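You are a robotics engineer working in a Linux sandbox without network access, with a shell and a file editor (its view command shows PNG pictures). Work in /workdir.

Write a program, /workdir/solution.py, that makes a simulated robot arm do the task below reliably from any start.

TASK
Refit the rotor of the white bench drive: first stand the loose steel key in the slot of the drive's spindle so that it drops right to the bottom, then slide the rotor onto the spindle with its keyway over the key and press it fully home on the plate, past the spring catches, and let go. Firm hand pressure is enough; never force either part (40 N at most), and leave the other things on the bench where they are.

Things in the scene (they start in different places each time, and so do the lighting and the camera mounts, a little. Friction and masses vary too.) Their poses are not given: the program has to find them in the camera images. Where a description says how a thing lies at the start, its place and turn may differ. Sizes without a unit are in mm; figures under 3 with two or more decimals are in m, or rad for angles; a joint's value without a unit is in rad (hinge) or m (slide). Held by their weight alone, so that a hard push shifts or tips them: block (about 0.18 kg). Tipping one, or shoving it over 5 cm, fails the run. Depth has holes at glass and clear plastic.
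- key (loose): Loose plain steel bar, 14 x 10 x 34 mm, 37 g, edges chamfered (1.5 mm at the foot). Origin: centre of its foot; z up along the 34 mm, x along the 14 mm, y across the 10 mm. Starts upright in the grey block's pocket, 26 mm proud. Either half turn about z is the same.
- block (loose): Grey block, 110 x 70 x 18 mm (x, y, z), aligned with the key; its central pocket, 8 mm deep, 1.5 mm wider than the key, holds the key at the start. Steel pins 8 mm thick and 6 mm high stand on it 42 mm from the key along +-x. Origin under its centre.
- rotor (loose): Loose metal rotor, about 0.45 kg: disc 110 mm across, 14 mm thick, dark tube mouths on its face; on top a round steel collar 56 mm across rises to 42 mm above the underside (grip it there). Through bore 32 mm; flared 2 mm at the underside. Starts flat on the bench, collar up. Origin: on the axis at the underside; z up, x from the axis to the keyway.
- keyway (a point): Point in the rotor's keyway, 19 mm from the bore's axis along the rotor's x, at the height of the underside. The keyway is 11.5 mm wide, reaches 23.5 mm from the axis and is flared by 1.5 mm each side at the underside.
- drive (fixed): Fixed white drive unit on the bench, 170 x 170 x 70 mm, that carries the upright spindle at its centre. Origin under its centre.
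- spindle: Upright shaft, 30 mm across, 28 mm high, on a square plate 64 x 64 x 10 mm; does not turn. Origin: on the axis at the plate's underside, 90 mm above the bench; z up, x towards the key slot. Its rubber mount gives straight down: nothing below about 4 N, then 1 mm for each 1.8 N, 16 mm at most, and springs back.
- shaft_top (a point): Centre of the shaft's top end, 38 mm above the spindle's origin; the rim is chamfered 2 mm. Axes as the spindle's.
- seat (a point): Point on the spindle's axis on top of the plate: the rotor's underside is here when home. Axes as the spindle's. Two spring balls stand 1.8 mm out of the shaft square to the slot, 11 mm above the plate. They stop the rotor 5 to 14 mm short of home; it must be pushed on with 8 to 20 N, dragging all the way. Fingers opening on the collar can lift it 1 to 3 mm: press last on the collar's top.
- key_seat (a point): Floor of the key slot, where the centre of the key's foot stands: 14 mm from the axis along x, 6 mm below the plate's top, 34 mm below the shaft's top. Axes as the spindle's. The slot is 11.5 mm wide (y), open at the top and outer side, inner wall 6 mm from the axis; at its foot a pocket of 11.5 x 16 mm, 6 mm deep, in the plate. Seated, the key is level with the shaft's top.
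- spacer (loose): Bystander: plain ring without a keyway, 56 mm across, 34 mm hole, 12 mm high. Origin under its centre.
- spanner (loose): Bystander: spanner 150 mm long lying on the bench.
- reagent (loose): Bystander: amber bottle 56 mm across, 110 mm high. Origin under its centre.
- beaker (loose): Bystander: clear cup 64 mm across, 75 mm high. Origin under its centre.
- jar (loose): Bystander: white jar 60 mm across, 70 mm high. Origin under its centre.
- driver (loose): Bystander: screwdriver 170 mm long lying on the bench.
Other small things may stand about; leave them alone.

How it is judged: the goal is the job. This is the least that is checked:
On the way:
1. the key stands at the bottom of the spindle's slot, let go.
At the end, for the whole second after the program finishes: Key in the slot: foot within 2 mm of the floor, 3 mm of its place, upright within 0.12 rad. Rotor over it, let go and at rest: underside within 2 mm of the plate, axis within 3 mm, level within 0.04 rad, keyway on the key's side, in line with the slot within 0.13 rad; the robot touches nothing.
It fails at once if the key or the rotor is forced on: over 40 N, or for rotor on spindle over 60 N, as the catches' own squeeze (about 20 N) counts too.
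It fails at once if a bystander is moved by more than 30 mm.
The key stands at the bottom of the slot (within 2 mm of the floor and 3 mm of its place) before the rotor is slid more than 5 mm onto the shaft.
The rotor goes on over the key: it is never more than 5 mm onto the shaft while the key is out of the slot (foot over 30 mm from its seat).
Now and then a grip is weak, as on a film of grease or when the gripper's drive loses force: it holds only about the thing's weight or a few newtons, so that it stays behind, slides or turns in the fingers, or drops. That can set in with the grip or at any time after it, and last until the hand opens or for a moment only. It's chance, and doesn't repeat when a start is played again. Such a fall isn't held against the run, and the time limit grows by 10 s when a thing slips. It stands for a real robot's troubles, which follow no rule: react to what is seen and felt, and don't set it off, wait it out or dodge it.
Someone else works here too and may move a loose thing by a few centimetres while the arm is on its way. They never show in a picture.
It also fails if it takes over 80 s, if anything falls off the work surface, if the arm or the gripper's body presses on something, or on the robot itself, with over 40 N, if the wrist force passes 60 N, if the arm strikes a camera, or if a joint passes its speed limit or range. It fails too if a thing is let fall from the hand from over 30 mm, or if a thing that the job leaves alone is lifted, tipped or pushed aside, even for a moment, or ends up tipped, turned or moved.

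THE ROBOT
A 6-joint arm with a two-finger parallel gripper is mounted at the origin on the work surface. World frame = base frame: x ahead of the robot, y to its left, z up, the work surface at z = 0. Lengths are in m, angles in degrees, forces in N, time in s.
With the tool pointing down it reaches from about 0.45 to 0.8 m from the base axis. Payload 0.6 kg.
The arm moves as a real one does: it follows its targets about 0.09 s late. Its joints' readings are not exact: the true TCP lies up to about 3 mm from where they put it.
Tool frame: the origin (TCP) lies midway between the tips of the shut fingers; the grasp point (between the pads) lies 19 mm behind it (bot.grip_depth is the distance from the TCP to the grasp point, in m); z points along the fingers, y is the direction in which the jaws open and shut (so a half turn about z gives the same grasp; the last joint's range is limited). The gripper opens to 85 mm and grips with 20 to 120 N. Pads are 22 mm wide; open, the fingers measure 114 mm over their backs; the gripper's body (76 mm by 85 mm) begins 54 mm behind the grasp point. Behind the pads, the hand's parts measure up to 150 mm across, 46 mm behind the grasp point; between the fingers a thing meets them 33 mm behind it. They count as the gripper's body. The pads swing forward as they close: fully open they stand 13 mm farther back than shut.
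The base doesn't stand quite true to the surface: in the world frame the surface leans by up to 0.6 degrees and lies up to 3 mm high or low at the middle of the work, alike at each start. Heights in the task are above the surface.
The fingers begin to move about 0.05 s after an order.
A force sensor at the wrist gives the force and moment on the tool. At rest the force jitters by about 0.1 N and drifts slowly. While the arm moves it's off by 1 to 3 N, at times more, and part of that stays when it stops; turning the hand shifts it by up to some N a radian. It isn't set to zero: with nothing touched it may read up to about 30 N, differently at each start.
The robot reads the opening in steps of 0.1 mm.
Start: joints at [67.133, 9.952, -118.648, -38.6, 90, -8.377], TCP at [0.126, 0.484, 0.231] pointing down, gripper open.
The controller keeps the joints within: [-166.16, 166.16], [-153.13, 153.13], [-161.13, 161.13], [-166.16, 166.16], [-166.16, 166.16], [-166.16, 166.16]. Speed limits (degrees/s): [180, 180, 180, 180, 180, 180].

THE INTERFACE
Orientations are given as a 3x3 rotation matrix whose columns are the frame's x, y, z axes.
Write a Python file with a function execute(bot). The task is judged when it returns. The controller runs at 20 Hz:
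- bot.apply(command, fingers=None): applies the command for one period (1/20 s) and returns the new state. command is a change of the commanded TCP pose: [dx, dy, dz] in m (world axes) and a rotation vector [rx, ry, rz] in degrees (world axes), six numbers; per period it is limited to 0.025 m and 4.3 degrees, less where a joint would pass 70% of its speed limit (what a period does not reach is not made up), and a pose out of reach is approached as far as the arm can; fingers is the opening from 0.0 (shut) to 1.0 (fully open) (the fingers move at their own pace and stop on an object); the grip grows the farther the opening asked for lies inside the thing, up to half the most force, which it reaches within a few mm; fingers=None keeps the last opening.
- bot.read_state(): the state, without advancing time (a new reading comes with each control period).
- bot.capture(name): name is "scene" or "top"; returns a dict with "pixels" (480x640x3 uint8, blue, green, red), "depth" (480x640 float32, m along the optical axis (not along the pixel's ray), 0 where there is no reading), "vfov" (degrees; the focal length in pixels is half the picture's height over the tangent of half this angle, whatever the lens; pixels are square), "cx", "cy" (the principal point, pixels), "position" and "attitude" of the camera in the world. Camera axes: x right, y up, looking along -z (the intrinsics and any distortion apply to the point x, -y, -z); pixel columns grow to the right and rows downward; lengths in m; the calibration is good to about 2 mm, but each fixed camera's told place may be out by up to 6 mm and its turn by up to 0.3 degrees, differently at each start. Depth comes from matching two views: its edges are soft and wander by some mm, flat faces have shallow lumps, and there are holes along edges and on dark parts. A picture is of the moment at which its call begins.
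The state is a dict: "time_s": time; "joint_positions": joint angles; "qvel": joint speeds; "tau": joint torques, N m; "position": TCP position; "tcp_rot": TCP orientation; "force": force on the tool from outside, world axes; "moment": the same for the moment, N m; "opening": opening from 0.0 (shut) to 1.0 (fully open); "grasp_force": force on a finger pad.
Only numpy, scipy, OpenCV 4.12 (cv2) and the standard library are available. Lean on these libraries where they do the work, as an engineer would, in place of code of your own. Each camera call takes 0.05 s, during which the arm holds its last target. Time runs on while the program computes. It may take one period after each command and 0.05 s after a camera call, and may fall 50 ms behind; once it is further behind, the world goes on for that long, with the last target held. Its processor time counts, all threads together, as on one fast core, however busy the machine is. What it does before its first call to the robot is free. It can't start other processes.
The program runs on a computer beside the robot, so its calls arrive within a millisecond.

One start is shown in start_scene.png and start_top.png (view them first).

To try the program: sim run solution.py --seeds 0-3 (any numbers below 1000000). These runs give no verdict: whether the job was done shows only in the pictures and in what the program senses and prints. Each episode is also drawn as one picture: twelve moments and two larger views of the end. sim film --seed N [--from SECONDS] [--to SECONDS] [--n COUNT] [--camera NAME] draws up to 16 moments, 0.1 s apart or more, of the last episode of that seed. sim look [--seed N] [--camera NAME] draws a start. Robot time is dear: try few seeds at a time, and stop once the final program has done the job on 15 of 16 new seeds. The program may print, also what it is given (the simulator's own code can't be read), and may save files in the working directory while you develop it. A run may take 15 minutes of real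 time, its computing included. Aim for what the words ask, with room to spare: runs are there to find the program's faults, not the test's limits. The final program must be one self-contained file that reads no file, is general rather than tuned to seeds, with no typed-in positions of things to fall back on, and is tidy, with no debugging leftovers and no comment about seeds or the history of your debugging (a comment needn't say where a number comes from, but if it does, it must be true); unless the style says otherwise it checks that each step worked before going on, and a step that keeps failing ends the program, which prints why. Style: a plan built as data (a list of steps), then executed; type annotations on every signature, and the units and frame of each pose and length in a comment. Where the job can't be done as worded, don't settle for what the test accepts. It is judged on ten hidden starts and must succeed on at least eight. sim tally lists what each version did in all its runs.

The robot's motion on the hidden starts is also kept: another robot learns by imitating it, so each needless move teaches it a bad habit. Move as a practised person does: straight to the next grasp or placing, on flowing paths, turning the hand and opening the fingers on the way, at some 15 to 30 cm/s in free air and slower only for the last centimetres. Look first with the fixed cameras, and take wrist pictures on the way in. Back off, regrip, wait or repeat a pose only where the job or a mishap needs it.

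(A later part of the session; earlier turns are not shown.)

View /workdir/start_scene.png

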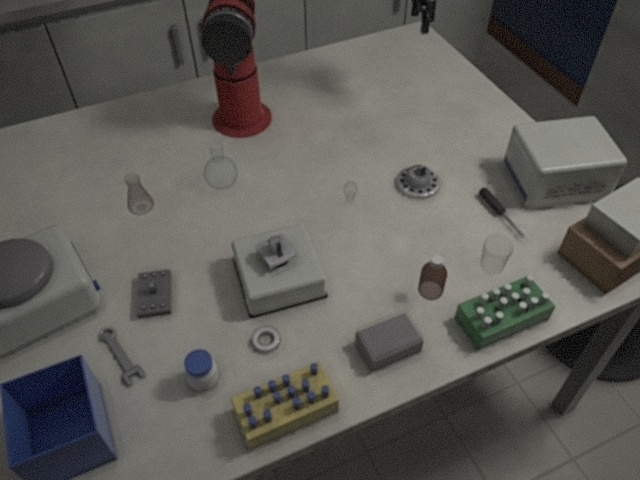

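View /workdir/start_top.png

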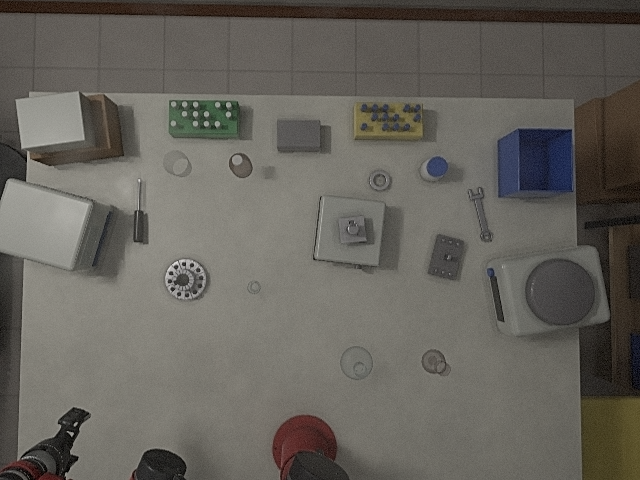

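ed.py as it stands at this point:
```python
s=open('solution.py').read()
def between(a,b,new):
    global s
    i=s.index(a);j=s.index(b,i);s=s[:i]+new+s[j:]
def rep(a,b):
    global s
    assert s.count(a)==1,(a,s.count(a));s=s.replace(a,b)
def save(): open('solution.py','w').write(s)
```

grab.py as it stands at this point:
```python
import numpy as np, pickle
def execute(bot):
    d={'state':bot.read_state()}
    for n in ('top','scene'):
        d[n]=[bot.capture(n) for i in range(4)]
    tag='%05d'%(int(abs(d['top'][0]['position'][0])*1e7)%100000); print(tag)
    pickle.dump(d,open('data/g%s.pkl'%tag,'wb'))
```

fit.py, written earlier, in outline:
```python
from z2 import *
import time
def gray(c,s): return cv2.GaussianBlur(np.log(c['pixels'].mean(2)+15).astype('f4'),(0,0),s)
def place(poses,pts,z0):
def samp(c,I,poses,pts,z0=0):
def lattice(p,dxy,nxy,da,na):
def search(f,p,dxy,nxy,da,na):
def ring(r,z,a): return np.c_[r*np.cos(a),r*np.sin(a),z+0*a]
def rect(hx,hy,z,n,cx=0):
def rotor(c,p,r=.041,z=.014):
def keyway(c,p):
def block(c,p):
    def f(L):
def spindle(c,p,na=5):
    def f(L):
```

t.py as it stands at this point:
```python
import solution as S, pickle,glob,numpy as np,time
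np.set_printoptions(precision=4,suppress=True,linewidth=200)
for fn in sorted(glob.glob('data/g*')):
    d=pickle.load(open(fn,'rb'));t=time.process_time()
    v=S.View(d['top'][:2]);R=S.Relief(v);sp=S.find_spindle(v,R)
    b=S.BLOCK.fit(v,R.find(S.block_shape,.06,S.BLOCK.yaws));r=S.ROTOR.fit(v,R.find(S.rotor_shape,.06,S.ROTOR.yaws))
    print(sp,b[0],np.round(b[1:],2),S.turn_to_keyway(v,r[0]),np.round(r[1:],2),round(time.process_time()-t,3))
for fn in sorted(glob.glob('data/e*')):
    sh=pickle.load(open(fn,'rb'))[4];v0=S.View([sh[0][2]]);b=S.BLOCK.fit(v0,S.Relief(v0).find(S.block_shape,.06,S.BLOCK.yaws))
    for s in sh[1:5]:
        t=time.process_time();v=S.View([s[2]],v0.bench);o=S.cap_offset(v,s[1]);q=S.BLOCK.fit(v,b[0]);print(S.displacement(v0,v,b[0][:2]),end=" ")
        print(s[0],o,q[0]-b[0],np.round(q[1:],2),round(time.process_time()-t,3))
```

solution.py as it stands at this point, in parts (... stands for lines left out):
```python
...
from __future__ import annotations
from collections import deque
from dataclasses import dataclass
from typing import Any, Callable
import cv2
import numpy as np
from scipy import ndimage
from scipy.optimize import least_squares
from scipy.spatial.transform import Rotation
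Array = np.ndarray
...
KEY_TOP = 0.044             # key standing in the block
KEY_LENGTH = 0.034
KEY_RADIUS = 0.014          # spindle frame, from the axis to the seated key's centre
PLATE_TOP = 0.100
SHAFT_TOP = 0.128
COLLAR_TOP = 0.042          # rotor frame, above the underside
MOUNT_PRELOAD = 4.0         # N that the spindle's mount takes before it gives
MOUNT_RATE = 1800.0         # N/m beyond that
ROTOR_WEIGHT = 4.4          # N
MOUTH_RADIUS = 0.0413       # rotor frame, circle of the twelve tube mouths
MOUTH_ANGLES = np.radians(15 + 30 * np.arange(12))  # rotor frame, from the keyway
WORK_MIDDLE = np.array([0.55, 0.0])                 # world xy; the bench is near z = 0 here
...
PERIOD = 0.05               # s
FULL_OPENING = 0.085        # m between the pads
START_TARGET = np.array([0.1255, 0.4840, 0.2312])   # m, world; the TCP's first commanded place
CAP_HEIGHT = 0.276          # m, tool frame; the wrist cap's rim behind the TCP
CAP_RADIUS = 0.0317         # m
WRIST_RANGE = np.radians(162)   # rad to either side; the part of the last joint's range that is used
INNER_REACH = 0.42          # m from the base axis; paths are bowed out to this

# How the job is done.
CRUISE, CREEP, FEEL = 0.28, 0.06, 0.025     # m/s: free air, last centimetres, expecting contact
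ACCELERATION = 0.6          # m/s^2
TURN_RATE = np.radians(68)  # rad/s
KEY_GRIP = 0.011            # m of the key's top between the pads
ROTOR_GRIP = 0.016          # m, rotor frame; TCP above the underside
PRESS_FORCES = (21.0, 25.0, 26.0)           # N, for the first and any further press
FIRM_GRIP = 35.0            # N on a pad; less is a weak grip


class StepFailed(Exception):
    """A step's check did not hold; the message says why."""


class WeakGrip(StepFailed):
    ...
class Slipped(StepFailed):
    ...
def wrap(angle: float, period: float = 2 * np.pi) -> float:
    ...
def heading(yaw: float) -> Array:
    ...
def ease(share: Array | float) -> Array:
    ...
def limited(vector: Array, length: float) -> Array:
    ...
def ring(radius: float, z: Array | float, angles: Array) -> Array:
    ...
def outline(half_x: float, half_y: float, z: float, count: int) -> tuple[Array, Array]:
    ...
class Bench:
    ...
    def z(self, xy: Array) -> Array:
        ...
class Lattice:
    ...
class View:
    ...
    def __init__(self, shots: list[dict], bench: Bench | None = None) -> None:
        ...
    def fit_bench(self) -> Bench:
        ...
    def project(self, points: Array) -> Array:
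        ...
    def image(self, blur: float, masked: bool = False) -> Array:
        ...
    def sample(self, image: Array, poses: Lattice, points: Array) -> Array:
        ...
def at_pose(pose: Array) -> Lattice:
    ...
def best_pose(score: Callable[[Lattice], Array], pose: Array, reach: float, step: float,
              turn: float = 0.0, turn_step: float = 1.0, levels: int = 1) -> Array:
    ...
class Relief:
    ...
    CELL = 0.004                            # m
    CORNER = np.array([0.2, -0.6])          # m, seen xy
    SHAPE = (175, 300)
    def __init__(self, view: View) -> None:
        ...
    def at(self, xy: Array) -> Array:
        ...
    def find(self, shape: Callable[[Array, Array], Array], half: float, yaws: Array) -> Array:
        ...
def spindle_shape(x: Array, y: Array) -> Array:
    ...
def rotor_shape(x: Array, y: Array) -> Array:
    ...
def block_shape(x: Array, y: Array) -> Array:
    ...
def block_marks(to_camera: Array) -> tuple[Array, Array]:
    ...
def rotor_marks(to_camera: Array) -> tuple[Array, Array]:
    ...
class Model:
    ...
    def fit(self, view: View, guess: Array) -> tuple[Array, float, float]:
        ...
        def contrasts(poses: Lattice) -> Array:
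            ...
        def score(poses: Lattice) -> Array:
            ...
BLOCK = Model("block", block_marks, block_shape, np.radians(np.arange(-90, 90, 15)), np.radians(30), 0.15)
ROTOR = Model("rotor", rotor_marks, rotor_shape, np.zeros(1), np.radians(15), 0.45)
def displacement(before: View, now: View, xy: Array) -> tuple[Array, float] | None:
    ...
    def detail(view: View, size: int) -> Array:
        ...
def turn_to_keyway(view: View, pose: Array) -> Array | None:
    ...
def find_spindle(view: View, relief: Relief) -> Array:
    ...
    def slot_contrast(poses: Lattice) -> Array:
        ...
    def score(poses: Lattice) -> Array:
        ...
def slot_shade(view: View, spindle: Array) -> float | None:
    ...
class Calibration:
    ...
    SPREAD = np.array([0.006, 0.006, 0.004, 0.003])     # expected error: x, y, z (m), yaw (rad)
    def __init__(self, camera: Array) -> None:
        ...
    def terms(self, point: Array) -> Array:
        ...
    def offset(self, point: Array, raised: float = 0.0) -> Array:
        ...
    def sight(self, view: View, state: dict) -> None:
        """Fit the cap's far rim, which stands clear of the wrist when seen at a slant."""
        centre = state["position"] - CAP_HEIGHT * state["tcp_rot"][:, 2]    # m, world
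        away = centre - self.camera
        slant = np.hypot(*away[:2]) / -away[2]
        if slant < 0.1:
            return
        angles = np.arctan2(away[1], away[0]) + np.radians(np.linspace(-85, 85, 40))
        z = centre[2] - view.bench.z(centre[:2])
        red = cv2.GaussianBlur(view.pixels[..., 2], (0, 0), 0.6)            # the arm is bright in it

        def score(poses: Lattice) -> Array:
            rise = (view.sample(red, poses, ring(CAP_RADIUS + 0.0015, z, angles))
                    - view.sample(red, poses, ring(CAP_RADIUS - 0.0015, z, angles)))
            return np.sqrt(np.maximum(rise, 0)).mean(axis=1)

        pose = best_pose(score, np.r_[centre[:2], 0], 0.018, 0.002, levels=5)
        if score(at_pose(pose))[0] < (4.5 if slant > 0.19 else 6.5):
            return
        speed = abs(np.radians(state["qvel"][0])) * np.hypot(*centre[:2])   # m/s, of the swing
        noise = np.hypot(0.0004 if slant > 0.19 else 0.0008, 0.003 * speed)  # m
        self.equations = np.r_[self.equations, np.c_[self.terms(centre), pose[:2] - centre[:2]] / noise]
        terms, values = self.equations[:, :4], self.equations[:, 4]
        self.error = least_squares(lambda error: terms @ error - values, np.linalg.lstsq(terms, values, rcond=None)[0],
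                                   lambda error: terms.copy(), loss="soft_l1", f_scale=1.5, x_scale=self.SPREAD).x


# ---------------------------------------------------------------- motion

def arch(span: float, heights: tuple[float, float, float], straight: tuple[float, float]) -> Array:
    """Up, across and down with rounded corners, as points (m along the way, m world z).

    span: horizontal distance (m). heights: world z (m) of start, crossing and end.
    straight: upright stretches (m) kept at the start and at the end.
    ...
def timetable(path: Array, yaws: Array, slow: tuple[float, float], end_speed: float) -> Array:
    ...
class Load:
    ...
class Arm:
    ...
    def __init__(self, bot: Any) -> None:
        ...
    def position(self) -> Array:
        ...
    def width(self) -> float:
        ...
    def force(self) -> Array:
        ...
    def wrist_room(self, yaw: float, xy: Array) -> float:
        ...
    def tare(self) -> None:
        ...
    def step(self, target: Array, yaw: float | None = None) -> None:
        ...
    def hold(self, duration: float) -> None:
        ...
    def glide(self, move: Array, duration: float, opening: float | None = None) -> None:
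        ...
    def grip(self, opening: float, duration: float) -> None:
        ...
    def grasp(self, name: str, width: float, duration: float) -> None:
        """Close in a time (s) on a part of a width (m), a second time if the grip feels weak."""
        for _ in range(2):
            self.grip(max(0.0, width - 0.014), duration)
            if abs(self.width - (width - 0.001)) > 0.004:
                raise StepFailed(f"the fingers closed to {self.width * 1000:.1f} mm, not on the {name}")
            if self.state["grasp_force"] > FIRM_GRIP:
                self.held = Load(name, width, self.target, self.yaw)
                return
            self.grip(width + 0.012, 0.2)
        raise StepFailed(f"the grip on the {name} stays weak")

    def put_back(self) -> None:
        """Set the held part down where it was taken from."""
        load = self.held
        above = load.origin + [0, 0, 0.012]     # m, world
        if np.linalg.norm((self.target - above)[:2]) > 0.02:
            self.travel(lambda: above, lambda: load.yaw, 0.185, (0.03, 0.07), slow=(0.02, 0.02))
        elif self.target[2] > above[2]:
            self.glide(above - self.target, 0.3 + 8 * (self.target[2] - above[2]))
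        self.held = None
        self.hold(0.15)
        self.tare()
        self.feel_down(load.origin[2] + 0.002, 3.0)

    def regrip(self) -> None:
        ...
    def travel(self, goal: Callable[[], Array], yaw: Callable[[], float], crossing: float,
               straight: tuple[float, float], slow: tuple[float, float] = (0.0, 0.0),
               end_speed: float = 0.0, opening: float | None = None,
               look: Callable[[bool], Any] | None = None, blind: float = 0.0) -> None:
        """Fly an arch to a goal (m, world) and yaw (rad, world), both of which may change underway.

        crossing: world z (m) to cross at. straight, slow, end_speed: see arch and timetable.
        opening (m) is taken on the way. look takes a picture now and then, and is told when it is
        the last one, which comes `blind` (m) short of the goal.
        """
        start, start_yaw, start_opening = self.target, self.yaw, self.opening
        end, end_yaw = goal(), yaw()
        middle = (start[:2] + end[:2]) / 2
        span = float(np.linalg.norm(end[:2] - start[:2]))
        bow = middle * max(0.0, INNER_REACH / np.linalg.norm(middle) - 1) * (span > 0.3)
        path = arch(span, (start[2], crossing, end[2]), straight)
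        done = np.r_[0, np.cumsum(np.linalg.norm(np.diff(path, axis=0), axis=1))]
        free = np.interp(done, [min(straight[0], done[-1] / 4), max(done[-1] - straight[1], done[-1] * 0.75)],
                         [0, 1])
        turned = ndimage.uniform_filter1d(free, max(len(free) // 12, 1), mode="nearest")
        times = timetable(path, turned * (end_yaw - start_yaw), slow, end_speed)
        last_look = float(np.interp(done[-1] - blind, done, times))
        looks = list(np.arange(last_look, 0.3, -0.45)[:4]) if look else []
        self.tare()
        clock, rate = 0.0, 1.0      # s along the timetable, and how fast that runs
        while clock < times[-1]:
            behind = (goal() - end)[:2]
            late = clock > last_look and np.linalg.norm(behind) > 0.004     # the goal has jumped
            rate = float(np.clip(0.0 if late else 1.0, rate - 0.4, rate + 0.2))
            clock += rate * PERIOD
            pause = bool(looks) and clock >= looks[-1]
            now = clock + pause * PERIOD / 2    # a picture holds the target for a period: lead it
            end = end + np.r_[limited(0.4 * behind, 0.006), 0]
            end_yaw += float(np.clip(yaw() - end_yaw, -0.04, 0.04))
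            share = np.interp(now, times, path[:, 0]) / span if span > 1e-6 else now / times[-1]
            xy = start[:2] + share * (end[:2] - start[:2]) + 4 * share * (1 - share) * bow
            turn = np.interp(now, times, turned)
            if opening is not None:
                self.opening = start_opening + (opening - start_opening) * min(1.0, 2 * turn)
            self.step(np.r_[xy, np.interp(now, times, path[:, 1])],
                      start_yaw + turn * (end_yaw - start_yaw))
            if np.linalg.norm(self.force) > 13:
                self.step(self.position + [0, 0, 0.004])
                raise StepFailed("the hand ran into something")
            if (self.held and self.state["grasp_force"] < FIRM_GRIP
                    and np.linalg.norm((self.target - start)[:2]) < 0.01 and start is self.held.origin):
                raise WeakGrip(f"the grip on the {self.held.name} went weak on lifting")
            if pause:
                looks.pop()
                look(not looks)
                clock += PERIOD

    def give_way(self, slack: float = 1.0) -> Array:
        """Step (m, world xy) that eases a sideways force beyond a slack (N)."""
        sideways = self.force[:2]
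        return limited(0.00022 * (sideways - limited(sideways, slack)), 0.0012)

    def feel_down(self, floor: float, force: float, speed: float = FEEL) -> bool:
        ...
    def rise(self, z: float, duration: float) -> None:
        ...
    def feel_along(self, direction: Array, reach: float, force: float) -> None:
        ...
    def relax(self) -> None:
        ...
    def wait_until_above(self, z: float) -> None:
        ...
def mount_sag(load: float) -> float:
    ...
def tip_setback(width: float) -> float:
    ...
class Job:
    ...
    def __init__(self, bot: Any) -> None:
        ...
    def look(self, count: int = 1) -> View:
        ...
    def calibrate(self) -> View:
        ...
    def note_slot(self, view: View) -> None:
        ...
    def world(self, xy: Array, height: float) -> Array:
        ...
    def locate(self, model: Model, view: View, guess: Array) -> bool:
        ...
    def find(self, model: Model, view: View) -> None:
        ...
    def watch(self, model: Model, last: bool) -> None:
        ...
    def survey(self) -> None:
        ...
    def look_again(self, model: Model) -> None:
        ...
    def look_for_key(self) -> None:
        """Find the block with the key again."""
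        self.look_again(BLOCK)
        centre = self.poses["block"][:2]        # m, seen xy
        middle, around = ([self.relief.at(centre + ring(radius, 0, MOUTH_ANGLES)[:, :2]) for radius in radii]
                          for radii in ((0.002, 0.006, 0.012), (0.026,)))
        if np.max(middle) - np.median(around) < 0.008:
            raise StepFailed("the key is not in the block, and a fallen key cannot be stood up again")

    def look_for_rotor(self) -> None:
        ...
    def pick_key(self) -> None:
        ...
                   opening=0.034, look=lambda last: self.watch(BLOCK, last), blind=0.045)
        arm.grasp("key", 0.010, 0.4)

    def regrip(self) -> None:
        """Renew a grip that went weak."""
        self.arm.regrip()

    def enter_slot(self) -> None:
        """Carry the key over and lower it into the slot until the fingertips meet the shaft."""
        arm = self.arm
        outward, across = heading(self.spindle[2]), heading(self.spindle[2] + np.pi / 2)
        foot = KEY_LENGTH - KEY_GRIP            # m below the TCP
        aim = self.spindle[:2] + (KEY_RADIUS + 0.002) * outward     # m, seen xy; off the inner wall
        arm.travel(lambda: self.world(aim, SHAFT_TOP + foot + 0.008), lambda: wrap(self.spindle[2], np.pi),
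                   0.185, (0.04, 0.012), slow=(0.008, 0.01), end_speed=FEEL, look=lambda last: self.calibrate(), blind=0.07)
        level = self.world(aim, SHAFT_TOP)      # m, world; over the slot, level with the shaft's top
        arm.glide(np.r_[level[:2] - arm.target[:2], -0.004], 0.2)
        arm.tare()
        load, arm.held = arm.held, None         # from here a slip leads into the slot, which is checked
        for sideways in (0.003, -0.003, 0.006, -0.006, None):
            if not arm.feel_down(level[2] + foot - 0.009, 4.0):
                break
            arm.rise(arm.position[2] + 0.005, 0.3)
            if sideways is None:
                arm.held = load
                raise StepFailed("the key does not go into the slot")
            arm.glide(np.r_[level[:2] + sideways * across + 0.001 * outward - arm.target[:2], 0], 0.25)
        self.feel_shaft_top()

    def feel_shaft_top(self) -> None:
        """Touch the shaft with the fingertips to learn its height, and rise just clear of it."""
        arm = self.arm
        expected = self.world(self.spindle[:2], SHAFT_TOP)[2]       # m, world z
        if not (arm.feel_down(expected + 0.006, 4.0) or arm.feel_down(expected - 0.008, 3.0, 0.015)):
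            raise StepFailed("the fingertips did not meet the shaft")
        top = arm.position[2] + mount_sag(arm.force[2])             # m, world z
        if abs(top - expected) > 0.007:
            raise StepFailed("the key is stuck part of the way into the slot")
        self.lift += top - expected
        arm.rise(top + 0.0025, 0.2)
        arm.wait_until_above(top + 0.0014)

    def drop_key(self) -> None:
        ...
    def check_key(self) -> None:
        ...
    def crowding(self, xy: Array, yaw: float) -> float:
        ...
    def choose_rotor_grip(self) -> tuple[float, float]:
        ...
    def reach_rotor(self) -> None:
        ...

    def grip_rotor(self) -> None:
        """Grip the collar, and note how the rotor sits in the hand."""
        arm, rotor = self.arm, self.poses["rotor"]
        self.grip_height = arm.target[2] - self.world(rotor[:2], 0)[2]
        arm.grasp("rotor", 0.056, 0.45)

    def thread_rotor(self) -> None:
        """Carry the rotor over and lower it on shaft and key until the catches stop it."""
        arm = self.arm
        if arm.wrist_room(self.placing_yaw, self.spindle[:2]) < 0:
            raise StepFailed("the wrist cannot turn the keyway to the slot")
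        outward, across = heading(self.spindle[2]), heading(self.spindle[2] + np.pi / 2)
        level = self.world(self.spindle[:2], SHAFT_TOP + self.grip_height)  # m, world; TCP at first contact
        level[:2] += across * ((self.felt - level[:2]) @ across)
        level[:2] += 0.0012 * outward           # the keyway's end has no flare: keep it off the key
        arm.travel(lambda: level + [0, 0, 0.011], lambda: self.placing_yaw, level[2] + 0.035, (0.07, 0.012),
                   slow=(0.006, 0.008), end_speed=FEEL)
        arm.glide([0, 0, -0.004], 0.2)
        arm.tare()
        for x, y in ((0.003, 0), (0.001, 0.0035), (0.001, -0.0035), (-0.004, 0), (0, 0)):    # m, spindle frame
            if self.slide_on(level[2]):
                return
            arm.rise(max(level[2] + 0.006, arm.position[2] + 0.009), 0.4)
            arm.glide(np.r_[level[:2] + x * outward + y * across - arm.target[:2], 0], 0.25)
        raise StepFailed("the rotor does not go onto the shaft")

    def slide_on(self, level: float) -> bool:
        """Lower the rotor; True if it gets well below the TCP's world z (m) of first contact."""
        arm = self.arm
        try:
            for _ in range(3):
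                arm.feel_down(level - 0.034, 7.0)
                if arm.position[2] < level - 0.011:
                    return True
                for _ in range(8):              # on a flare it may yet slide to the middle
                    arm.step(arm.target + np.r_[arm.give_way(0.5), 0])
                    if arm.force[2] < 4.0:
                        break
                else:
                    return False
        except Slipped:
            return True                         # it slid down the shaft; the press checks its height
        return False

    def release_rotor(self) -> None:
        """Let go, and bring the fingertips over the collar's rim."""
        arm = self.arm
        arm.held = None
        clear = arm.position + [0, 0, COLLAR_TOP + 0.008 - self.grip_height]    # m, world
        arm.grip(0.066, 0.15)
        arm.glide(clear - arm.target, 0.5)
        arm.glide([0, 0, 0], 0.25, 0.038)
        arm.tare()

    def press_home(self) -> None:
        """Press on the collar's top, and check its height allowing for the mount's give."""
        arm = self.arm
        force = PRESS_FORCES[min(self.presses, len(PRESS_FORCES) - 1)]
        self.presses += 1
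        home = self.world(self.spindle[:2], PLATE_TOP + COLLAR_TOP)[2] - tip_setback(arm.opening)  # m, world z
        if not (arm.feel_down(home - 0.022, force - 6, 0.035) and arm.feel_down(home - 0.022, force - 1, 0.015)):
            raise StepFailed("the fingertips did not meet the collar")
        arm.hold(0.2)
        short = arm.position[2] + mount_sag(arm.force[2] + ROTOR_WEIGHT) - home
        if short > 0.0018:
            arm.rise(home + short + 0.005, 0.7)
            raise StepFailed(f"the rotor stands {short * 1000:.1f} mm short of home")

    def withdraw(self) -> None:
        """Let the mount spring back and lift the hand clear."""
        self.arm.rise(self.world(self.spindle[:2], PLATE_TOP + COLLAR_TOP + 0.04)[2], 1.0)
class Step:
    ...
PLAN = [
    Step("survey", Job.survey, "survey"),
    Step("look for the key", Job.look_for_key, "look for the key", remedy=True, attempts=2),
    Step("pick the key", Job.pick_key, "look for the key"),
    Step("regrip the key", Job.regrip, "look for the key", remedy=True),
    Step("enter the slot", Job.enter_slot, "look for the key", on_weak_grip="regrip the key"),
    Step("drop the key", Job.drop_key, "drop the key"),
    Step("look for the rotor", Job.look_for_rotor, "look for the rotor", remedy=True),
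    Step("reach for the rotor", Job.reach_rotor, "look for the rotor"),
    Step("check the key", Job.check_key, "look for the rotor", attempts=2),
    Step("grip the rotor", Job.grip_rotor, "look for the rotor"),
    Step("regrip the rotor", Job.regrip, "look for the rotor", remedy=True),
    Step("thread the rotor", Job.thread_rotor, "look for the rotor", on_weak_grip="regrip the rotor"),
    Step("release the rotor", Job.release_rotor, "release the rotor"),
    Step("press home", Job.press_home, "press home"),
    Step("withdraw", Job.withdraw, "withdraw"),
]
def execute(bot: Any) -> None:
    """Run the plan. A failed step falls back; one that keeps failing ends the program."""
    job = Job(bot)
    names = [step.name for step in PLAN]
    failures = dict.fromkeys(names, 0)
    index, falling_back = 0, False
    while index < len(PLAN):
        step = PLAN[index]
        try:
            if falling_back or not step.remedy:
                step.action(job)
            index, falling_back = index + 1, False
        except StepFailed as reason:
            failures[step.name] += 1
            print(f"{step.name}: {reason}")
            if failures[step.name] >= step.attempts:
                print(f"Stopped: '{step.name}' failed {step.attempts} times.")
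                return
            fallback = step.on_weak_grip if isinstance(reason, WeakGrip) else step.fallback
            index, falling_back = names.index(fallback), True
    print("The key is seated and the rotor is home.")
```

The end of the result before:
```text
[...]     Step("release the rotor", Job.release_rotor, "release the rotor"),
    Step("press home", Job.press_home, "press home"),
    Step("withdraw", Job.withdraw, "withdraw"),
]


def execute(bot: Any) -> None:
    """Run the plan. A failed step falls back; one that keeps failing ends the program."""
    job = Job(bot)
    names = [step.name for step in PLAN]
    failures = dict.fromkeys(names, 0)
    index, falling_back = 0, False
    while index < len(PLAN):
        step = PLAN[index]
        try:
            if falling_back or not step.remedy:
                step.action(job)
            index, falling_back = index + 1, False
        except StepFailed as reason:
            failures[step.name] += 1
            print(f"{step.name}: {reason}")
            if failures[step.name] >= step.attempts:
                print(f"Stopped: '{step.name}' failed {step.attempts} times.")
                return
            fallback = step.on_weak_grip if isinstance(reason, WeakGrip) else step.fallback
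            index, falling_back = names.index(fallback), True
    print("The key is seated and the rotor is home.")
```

```bash
cd /workdir; cat > p.py <<'E'
from ed import *
between('        self.equations = np.r_[self.equations','# ---------------------------------------------------------------- motion','''        rows = np.c_[self.terms(centre), pose[:2] - centre[:2]] / noise
        self.equations = np.r_[self.equations, rows]
        terms, values = self.equations[:, :4], self.equations[:, 4]
        plain = np.linalg.lstsq(terms, values, rcond=None)[0]
        self.error = least_squares(lambda error: terms @ error - values, plain, lambda _: terms.copy(),
                                   loss="soft_l1", f_scale=1.5, x_scale=self.SPREAD).x


''')
rep('''        for _ in range(2):
            self.grip(max''','''        self.tare()
        for _ in range(2):
            self.grip(max''')
between('        free = np.interp(done','        times = timetable','''        turning = [min(straight[0], done[-1] / 4), max(done[-1] - straight[1], done[-1] * 0.75)]
        turned = ndimage.uniform_filter1d(np.interp(done, turning, [0, 1]), max(len(done) // 12, 1),
                                          mode="nearest")
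''')
rep('''        self.tare()
        clock, rate''','''        lifting = self.held is not None and np.allclose(start, self.held.origin)
        if not lifting:             # a fresh grip presses the part on its support
            self.tare()
        clock, rate''')
between('            if np.linalg.norm(self.force) > 13:','            if pause:','''            self.guard(lifting)
''')
rep('''    def give_way(self''','''    def guard(self, lifting: bool) -> None:
        """Stop a flight on a knock, or on a weak grip while a part is lifted off its place."""
        if np.linalg.norm(self.force) > KNOCK:
            self.step(self.position + [0, 0, 0.004])
            raise StepFailed("the hand ran into something")
        if (lifting and self.state["grasp_force"] < FIRM_GRIP
                and np.linalg.norm((self.target - self.held.origin)[:2]) < 0.01):
            raise WeakGrip(f"the grip on the {self.held.name} went weak on lifting")

    def give_way(self''')
rep('FIRM_GRIP =','KNOCK = 14.0                # N at the wrist; more in free air means a collision\nFIRM_GRIP =')
rep('TURN_RATE = np.radians(68)','TURN_RATE = np.radians(72)')
between('    def enter_slot','    def feel_shaft_top','''    def enter_slot(self) -> None:
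        """Carry the key over and lower it into the slot until the fingertips meet the shaft."""
        arm = self.arm
        aim = self.spindle[:2] + (KEY_RADIUS + 0.002) * heading(self.spindle[2])    # m, seen xy
        height = SHAFT_TOP + KEY_LENGTH - KEY_GRIP  # m above the bench; TCP with the foot at the top
        arm.travel(lambda: self.world(aim, height + 0.008), lambda: wrap(self.spindle[2], np.pi),
                   0.185, (0.04, 0.012), slow=(0.008, 0.01), end_speed=FEEL,
                   look=lambda last: self.calibrate(), blind=0.07)
        load, arm.held = arm.held, None         # from here a slip leads into the slot, which is checked
        try:
            self.find_slot(self.world(aim, height))
            self.feel_shaft_top()
        except StepFailed:
            arm.held = load
            raise

    def find_slot(self, level: Array) -> None:
        """Get the key's foot into the slot; level is the TCP (m, world) with the foot at its mouth."""
        arm = self.arm
        outward, across = heading(self.spindle[2]), heading(self.spindle[2] + np.pi / 2)
        arm.glide(np.r_[level[:2] - arm.target[:2], -0.004], 0.2)
        arm.tare()
        for attempt, y in enumerate((0, 0.003, -0.003, 0.006, -0.006)):     # m, spindle frame
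            if attempt:
                arm.glide(np.r_[level[:2] + 0.001 * outward + y * across - arm.target[:2], 0], 0.25)
            if not arm.feel_down(level[2] - 0.009, 4.0):
                return
            arm.rise(arm.position[2] + 0.005, 0.3)
        raise StepFailed("the key does not go into the slot")

''')
between('    def thread_rotor','    def press_home','''    def thread_rotor(self) -> None:
        """Carry the rotor over and lower it on shaft and key until the catches stop it."""
        arm = self.arm
        if arm.wrist_room(self.placing_yaw, self.spindle[:2]) < 0:
            raise StepFailed("the wrist cannot turn the keyway to the slot")
        outward, across = heading(self.spindle[2]), heading(self.spindle[2] + np.pi / 2)
        level = self.world(self.spindle[:2], SHAFT_TOP + self.grip_height)  # m, world; TCP at contact
        level[:2] += across * ((self.felt - level[:2]) @ across)
        level[:2] += 0.0012 * outward           # the keyway's end has no flare: keep it off the key
        try:
            arm.travel(lambda: level + [0, 0, 0.011], lambda: self.placing_yaw, level[2] + 0.035,
                       (0.07, 0.012), slow=(0.006, 0.008), end_speed=FEEL)
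            self.find_shaft(level)
        except Slipped:                         # over the shaft it slides on; the press checks that
            if np.linalg.norm((arm.position - level)[:2]) > 0.005:
                raise

    def find_shaft(self, level: Array) -> None:
        """Get the rotor onto the shaft; level is the TCP (m, world) with the bore at the shaft's top."""
        arm = self.arm
        outward, across = heading(self.spindle[2]), heading(self.spindle[2] + np.pi / 2)
        arm.glide([0, 0, -0.004], 0.2)
        arm.tare()
        places = ((0, 0), (0.003, 0), (0.001, 0.0035), (0.001, -0.0035), (-0.004, 0))   # m, spindle frame
        for attempt, (x, y) in enumerate(places):
            if attempt:
                arm.glide(np.r_[level[:2] + x * outward + y * across - arm.target[:2], 0], 0.25)
            if self.slide_on(level[2]):
                return
            arm.rise(max(level[2] + 0.006, arm.position[2] + 0.009), 0.4)
        raise StepFailed("the rotor does not go onto the shaft")

    def slide_on(self, level: float) -> bool:
        """Lower the rotor; True if it gets well below the TCP's world z (m) of first contact."""
        arm = self.arm
        for _ in range(3):
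            arm.feel_down(level - 0.034, 7.0)
            if arm.position[2] < level - 0.011:
                return True
            for _ in range(8):                  # on a flare it may yet slide to the middle
                arm.step(arm.target + np.r_[arm.give_way(0.5), 0])
                if arm.force[2] < 4.0:
                    break
            else:
                return False
        return False

    def release_rotor(self) -> None:
        """Let go, and bring the fingertips over the collar's rim."""
        arm = self.arm
        arm.held = None
        clear = arm.position + [0, 0, COLLAR_TOP + 0.009 - self.grip_height]    # m, world
        arm.grip(0.066, 0.15)
        if arm.width < 0.060:
            raise StepFailed("the fingers did not open")
        arm.glide(clear - arm.target, 0.5)
        arm.glide([0, 0, 0], 0.25, 0.038)
        arm.tare()

''')
between('        home = self.world(self.spindle[:2], PLATE_TOP + COLLAR_TOP)[2]','            raise StepFailed("the fingertips did not meet the collar")','''        collar = self.world(self.spindle[:2], PLATE_TOP + COLLAR_TOP)[2]    # m, world z when home
        home = collar - tip_setback(arm.opening)                            # m, world z of the TCP
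        floor = home - 0.022                                                # m, world z
        if not (arm.feel_down(floor, force - 6, 0.035) and arm.feel_down(floor, force - 1, 0.015)):
''')
rep("            fallback = step.on_weak_grip if isinstance(reason, WeakGrip) else step.fallback\n","            weak = isinstance(reason, WeakGrip) and step.on_weak_grip\n            fallback = step.on_weak_grip if weak else step.fallback\n")
rep('''        middle, around = ([self.relief.at(centre + ring(radius, 0, MOUTH_ANGLES)[:, :2]) for radius in radii]
                          for radii in ((0.002, 0.006, 0.012), (0.026,)))
''','''        *middle, around = (self.relief.at(centre + ring(radius, 0, MOUTH_ANGLES)[:, :2])
                           for radius in (0.002, 0.006, 0.012, 0.026))      # m above the bench
''')
save()
E
python3 p.py; awk 'length>108{print FILENAME": "FNR": "length}' solution.py; cat > grab.py <<'E'
import numpy as np, pickle
def execute(bot):
    d={'top':[bot.capture('top') for i in range(2)]}
    tag='%05d'%(int(abs(d['top'][0]['position'][0])*1e7)%100000); print(tag)
    pickle.dump(d,open('data/h%s.pkl'%tag,'wb'))
E
sim run grab.py --seeds 100-129 | tail -1; cat > t.py <<'E'
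import solution as S, pickle,glob,numpy as np,time,cv2
from fit import draw,SP,RO,BL
np.set_printoptions(precision=3,suppress=True,linewidth=200)
A=[];B=[]
for fn in sorted(glob.glob('data/h*')):
    d=pickle.load(open(fn,'rb'));t=time.process_time()
    v=S.View(d['top'][:2]);R=S.Relief(v);sp=S.find_spindle(v,R)
    b=S.BLOCK.fit(v,R.find(S.block_shape,.06,S.BLOCK.yaws));r=S.ROTOR.fit(v,R.find(S.rotor_shape,.06,S.ROTOR.yaws));k=S.turn_to_keyway(v,r[0])
    P=S.Lattice(r[0][:2],r[0][2]+np.arange(12)*np.pi/6,np.zeros((1,2)));sh=v.sample(v.image(.5,True),P,np.array([(x,y,.042) for x in(.018,.0205) for y in(-.003,0,.003)])).mean(1)
    dk=(np.roll(sh,1)+np.roll(sh,-1))/4-1.5*sh;dk=np.sort(dk-np.median(dk))[::-1][:2]
    print(sp,round(S.slot_shade(v,sp),2),b[0],np.round(b[1:],2),k,np.round(r[1:],2),dk)
    c=dict(d['top'][0]);c['pixels']=v.pixels
    A.append(np.hstack([cv2.resize(x,(210,210),interpolation=cv2.INTER_AREA) for x in(draw(c,sp,.128,.045,SP),draw(c,r[0] if k is None else k,.042,.06,RO),draw(c,b[0],.018,.07,BL))]))
cv2.imwrite('va.png',np.vstack([np.hstack(A[i:i+3]) for i in range(0,30,3)]))
E
python3 t.py
```

View /workdir/va.png

```text
solution.py: 331: 109
30 run
[ 0.659 -0.017 -0.096] -0.67 [ 0.516 -0.294  0.209] [0.38 1.  ] [0.416 0.202 2.035] [0.76 1.  ] [0.98  0.126]
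[0.554 0.011 0.103] -0.7 [0.38  0.293 0.602] [0.36 1.  ] [ 0.423 -0.316 -1.139] [0.73 1.  ] [0.727 0.078]
[0.554 0.03  0.039] -1.01 [0.467 0.305 0.039] [0.35 1.  ] [ 0.465 -0.199 -0.812] [0.75 1.  ] [1.417 0.092]
[ 0.603 -0.061 -0.652] -0.53 [ 0.422 -0.292 -0.288] [0.36 1.  ] [ 0.379  0.369 -1.466] [0.72 1.  ] [0.691 0.117]
[0.61  0.022 0.135] -0.62 [ 0.504 -0.226  0.295] [0.27 1.  ] [0.471 0.186 2.638] [0.64 1.  ] [0.994 0.091]
[ 0.574 -0.086  0.323] -0.16 [ 0.378  0.265 -0.236] [0.37 1.  ] [ 0.507 -0.371  3.037] [0.77 1.  ] [0.718 0.07 ]
[ 0.585 -0.047 -0.375] -0.29 [0.458 0.333 0.026] [0.28 1.  ] [ 0.477 -0.371  2.985] [0.73 1.  ] [0.655 0.144]
[ 0.673 -0.164 -0.329] -0.53 [ 0.564 -0.413 -0.327] [0.32 1.  ] [ 0.522  0.295 -1.97 ] [0.74 1.  ] [1.236 0.194]
[0.648 0.025 0.271] -0.5 [ 0.451  0.307 -0.569] [0.37 1.  ] [ 0.53  -0.261 -1.715] [0.54 1.  ] [0.701 0.068]
[0.49  0.024 0.201] -0.6 [ 0.605  0.189 -0.026] [0.3 1. ] [ 0.424 -0.377 -0.465] [0.73 1.  ] [2.55  0.236]
[0.631 0.03  0.29 ] -0.52 [ 0.558  0.358 -0.085] [0.37 1.  ] [ 0.54  -0.256 -1.257] [0.78 1.  ] [1.286 0.109]
[ 0.563 -0.028  0.556] -0.91 [ 0.438 -0.23   0.216] [0.34 1.  ] [0.391 0.336 2.965] [0.75 1.  ] [1.208 0.036]
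[ 0.474 -0.083  0.065] -0.37 [ 0.439 -0.343  0.17 ] [0.38 1.  ] [0.559 0.323 0.766] [0.66 1.  ] [0.996 0.088]
[ 0.519  0.045 -0.046] -0.21 [0.411 0.21  0.249] [0.27 1.  ] [ 0.502 -0.285  2.605] [0.71 1.  ] [0.943 0.124]
[0.603 0.007 0.336] -0.48 [ 0.395  0.245 -0.052] [0.41 1.  ] [ 0.423 -0.394  2.389] [0.76 1.  ] [0.778 0.173]
[0.559 0.009 0.504] -0.44 [ 0.404 -0.23  -0.209] [0.32 1.  ] [0.555 0.225 1.054] [0.67 1.  ] [1.132 0.09 ]
[ 0.544 -0.143 -0.284] -0.9 [0.456 0.332 0.406] [0.34 1.  ] [ 0.479 -0.34  -0.792] [0.69 1.  ] [0.809 0.099]
[ 0.504 -0.056 -0.065] -0.9 [ 0.62  -0.195  0.177] [0.33 1.  ] [0.59  0.168 0.55 ] [0.76 1.  ] [0.697 0.116]
[ 0.579 -0.071 -0.059] -0.38 [ 0.58  -0.262 -0.007] [0.29 1.  ] [ 0.582  0.172 -2.827] [0.68 1.  ] [1.124 0.14 ]
[ 0.632 -0.105  0.201] -0.49 [ 0.456 -0.359 -0.844] [0.3 1. ] [ 0.492  0.342 -2.265] [0.71 1.  ] [1.625 0.173]
[ 0.644  0.085 -0.271] -0.46 [ 0.448 -0.165  0.072] [0.29 1.  ] [0.469 0.28  1.047] [0.78 1.  ] [0.754 0.079]
[0.589 0.106 0.201] -0.49 [ 0.548 -0.368 -0.039] [0.38 1.  ] [ 0.543  0.323 -2.363] [0.74 1.  ] [0.551 0.078]
[0.516 0.033 0.622] -0.78 [ 0.452 -0.282  0.321] [0.3 1. ] [ 0.391  0.246 -0.857] [0.74 1.  ] [1.267 0.086]
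[ 0.525  0.017 -0.471] -0.64 [0.58  0.321 0.157] [0.39 1.  ] [ 0.446 -0.246  0.72 ] [0.74 1.  ] [1.126 0.098]
[ 0.659 -0.086 -0.576] -0.3 [ 0.456  0.194 -0.131] [0.29 1.  ] [ 0.433 -0.182 -1.852] [0.64 1.  ] [0.538 0.102]
[ 0.511  0.023 -0.175] -0.67 [ 0.536 -0.198  0.668] [0.34 1.  ] [ 0.42   0.283 -0.563] [0.73 1.  ] [1.163 0.119]
[0.605 0.075 0.672] -0.33 [ 0.416 -0.313 -0.563] [0.29 1.  ] [ 0.428  0.311 -3.004] [0.73 1.  ] [0.79  0.152]
[ 0.499 -0.082 -0.109] -0.97 [ 0.527 -0.369 -0.34 ] [0.42 1.  ] [0.411 0.268 1.381] [0.74 1.  ] [0.873 0.127]
[0.628 0.072 0.033] -0.43 [0.496 0.363 0.406] [0.37 1.  ] [ 0.459 -0.374 -0.897] [0.72 1.  ] [0.97  0.046]
[0.517 0.022 0.303] -0.57 [ 0.598  0.297 -0.046] [0.35 1.  ] [ 0.365 -0.315  1.361] [0.75 1.  ] [0.953 0.057]
```

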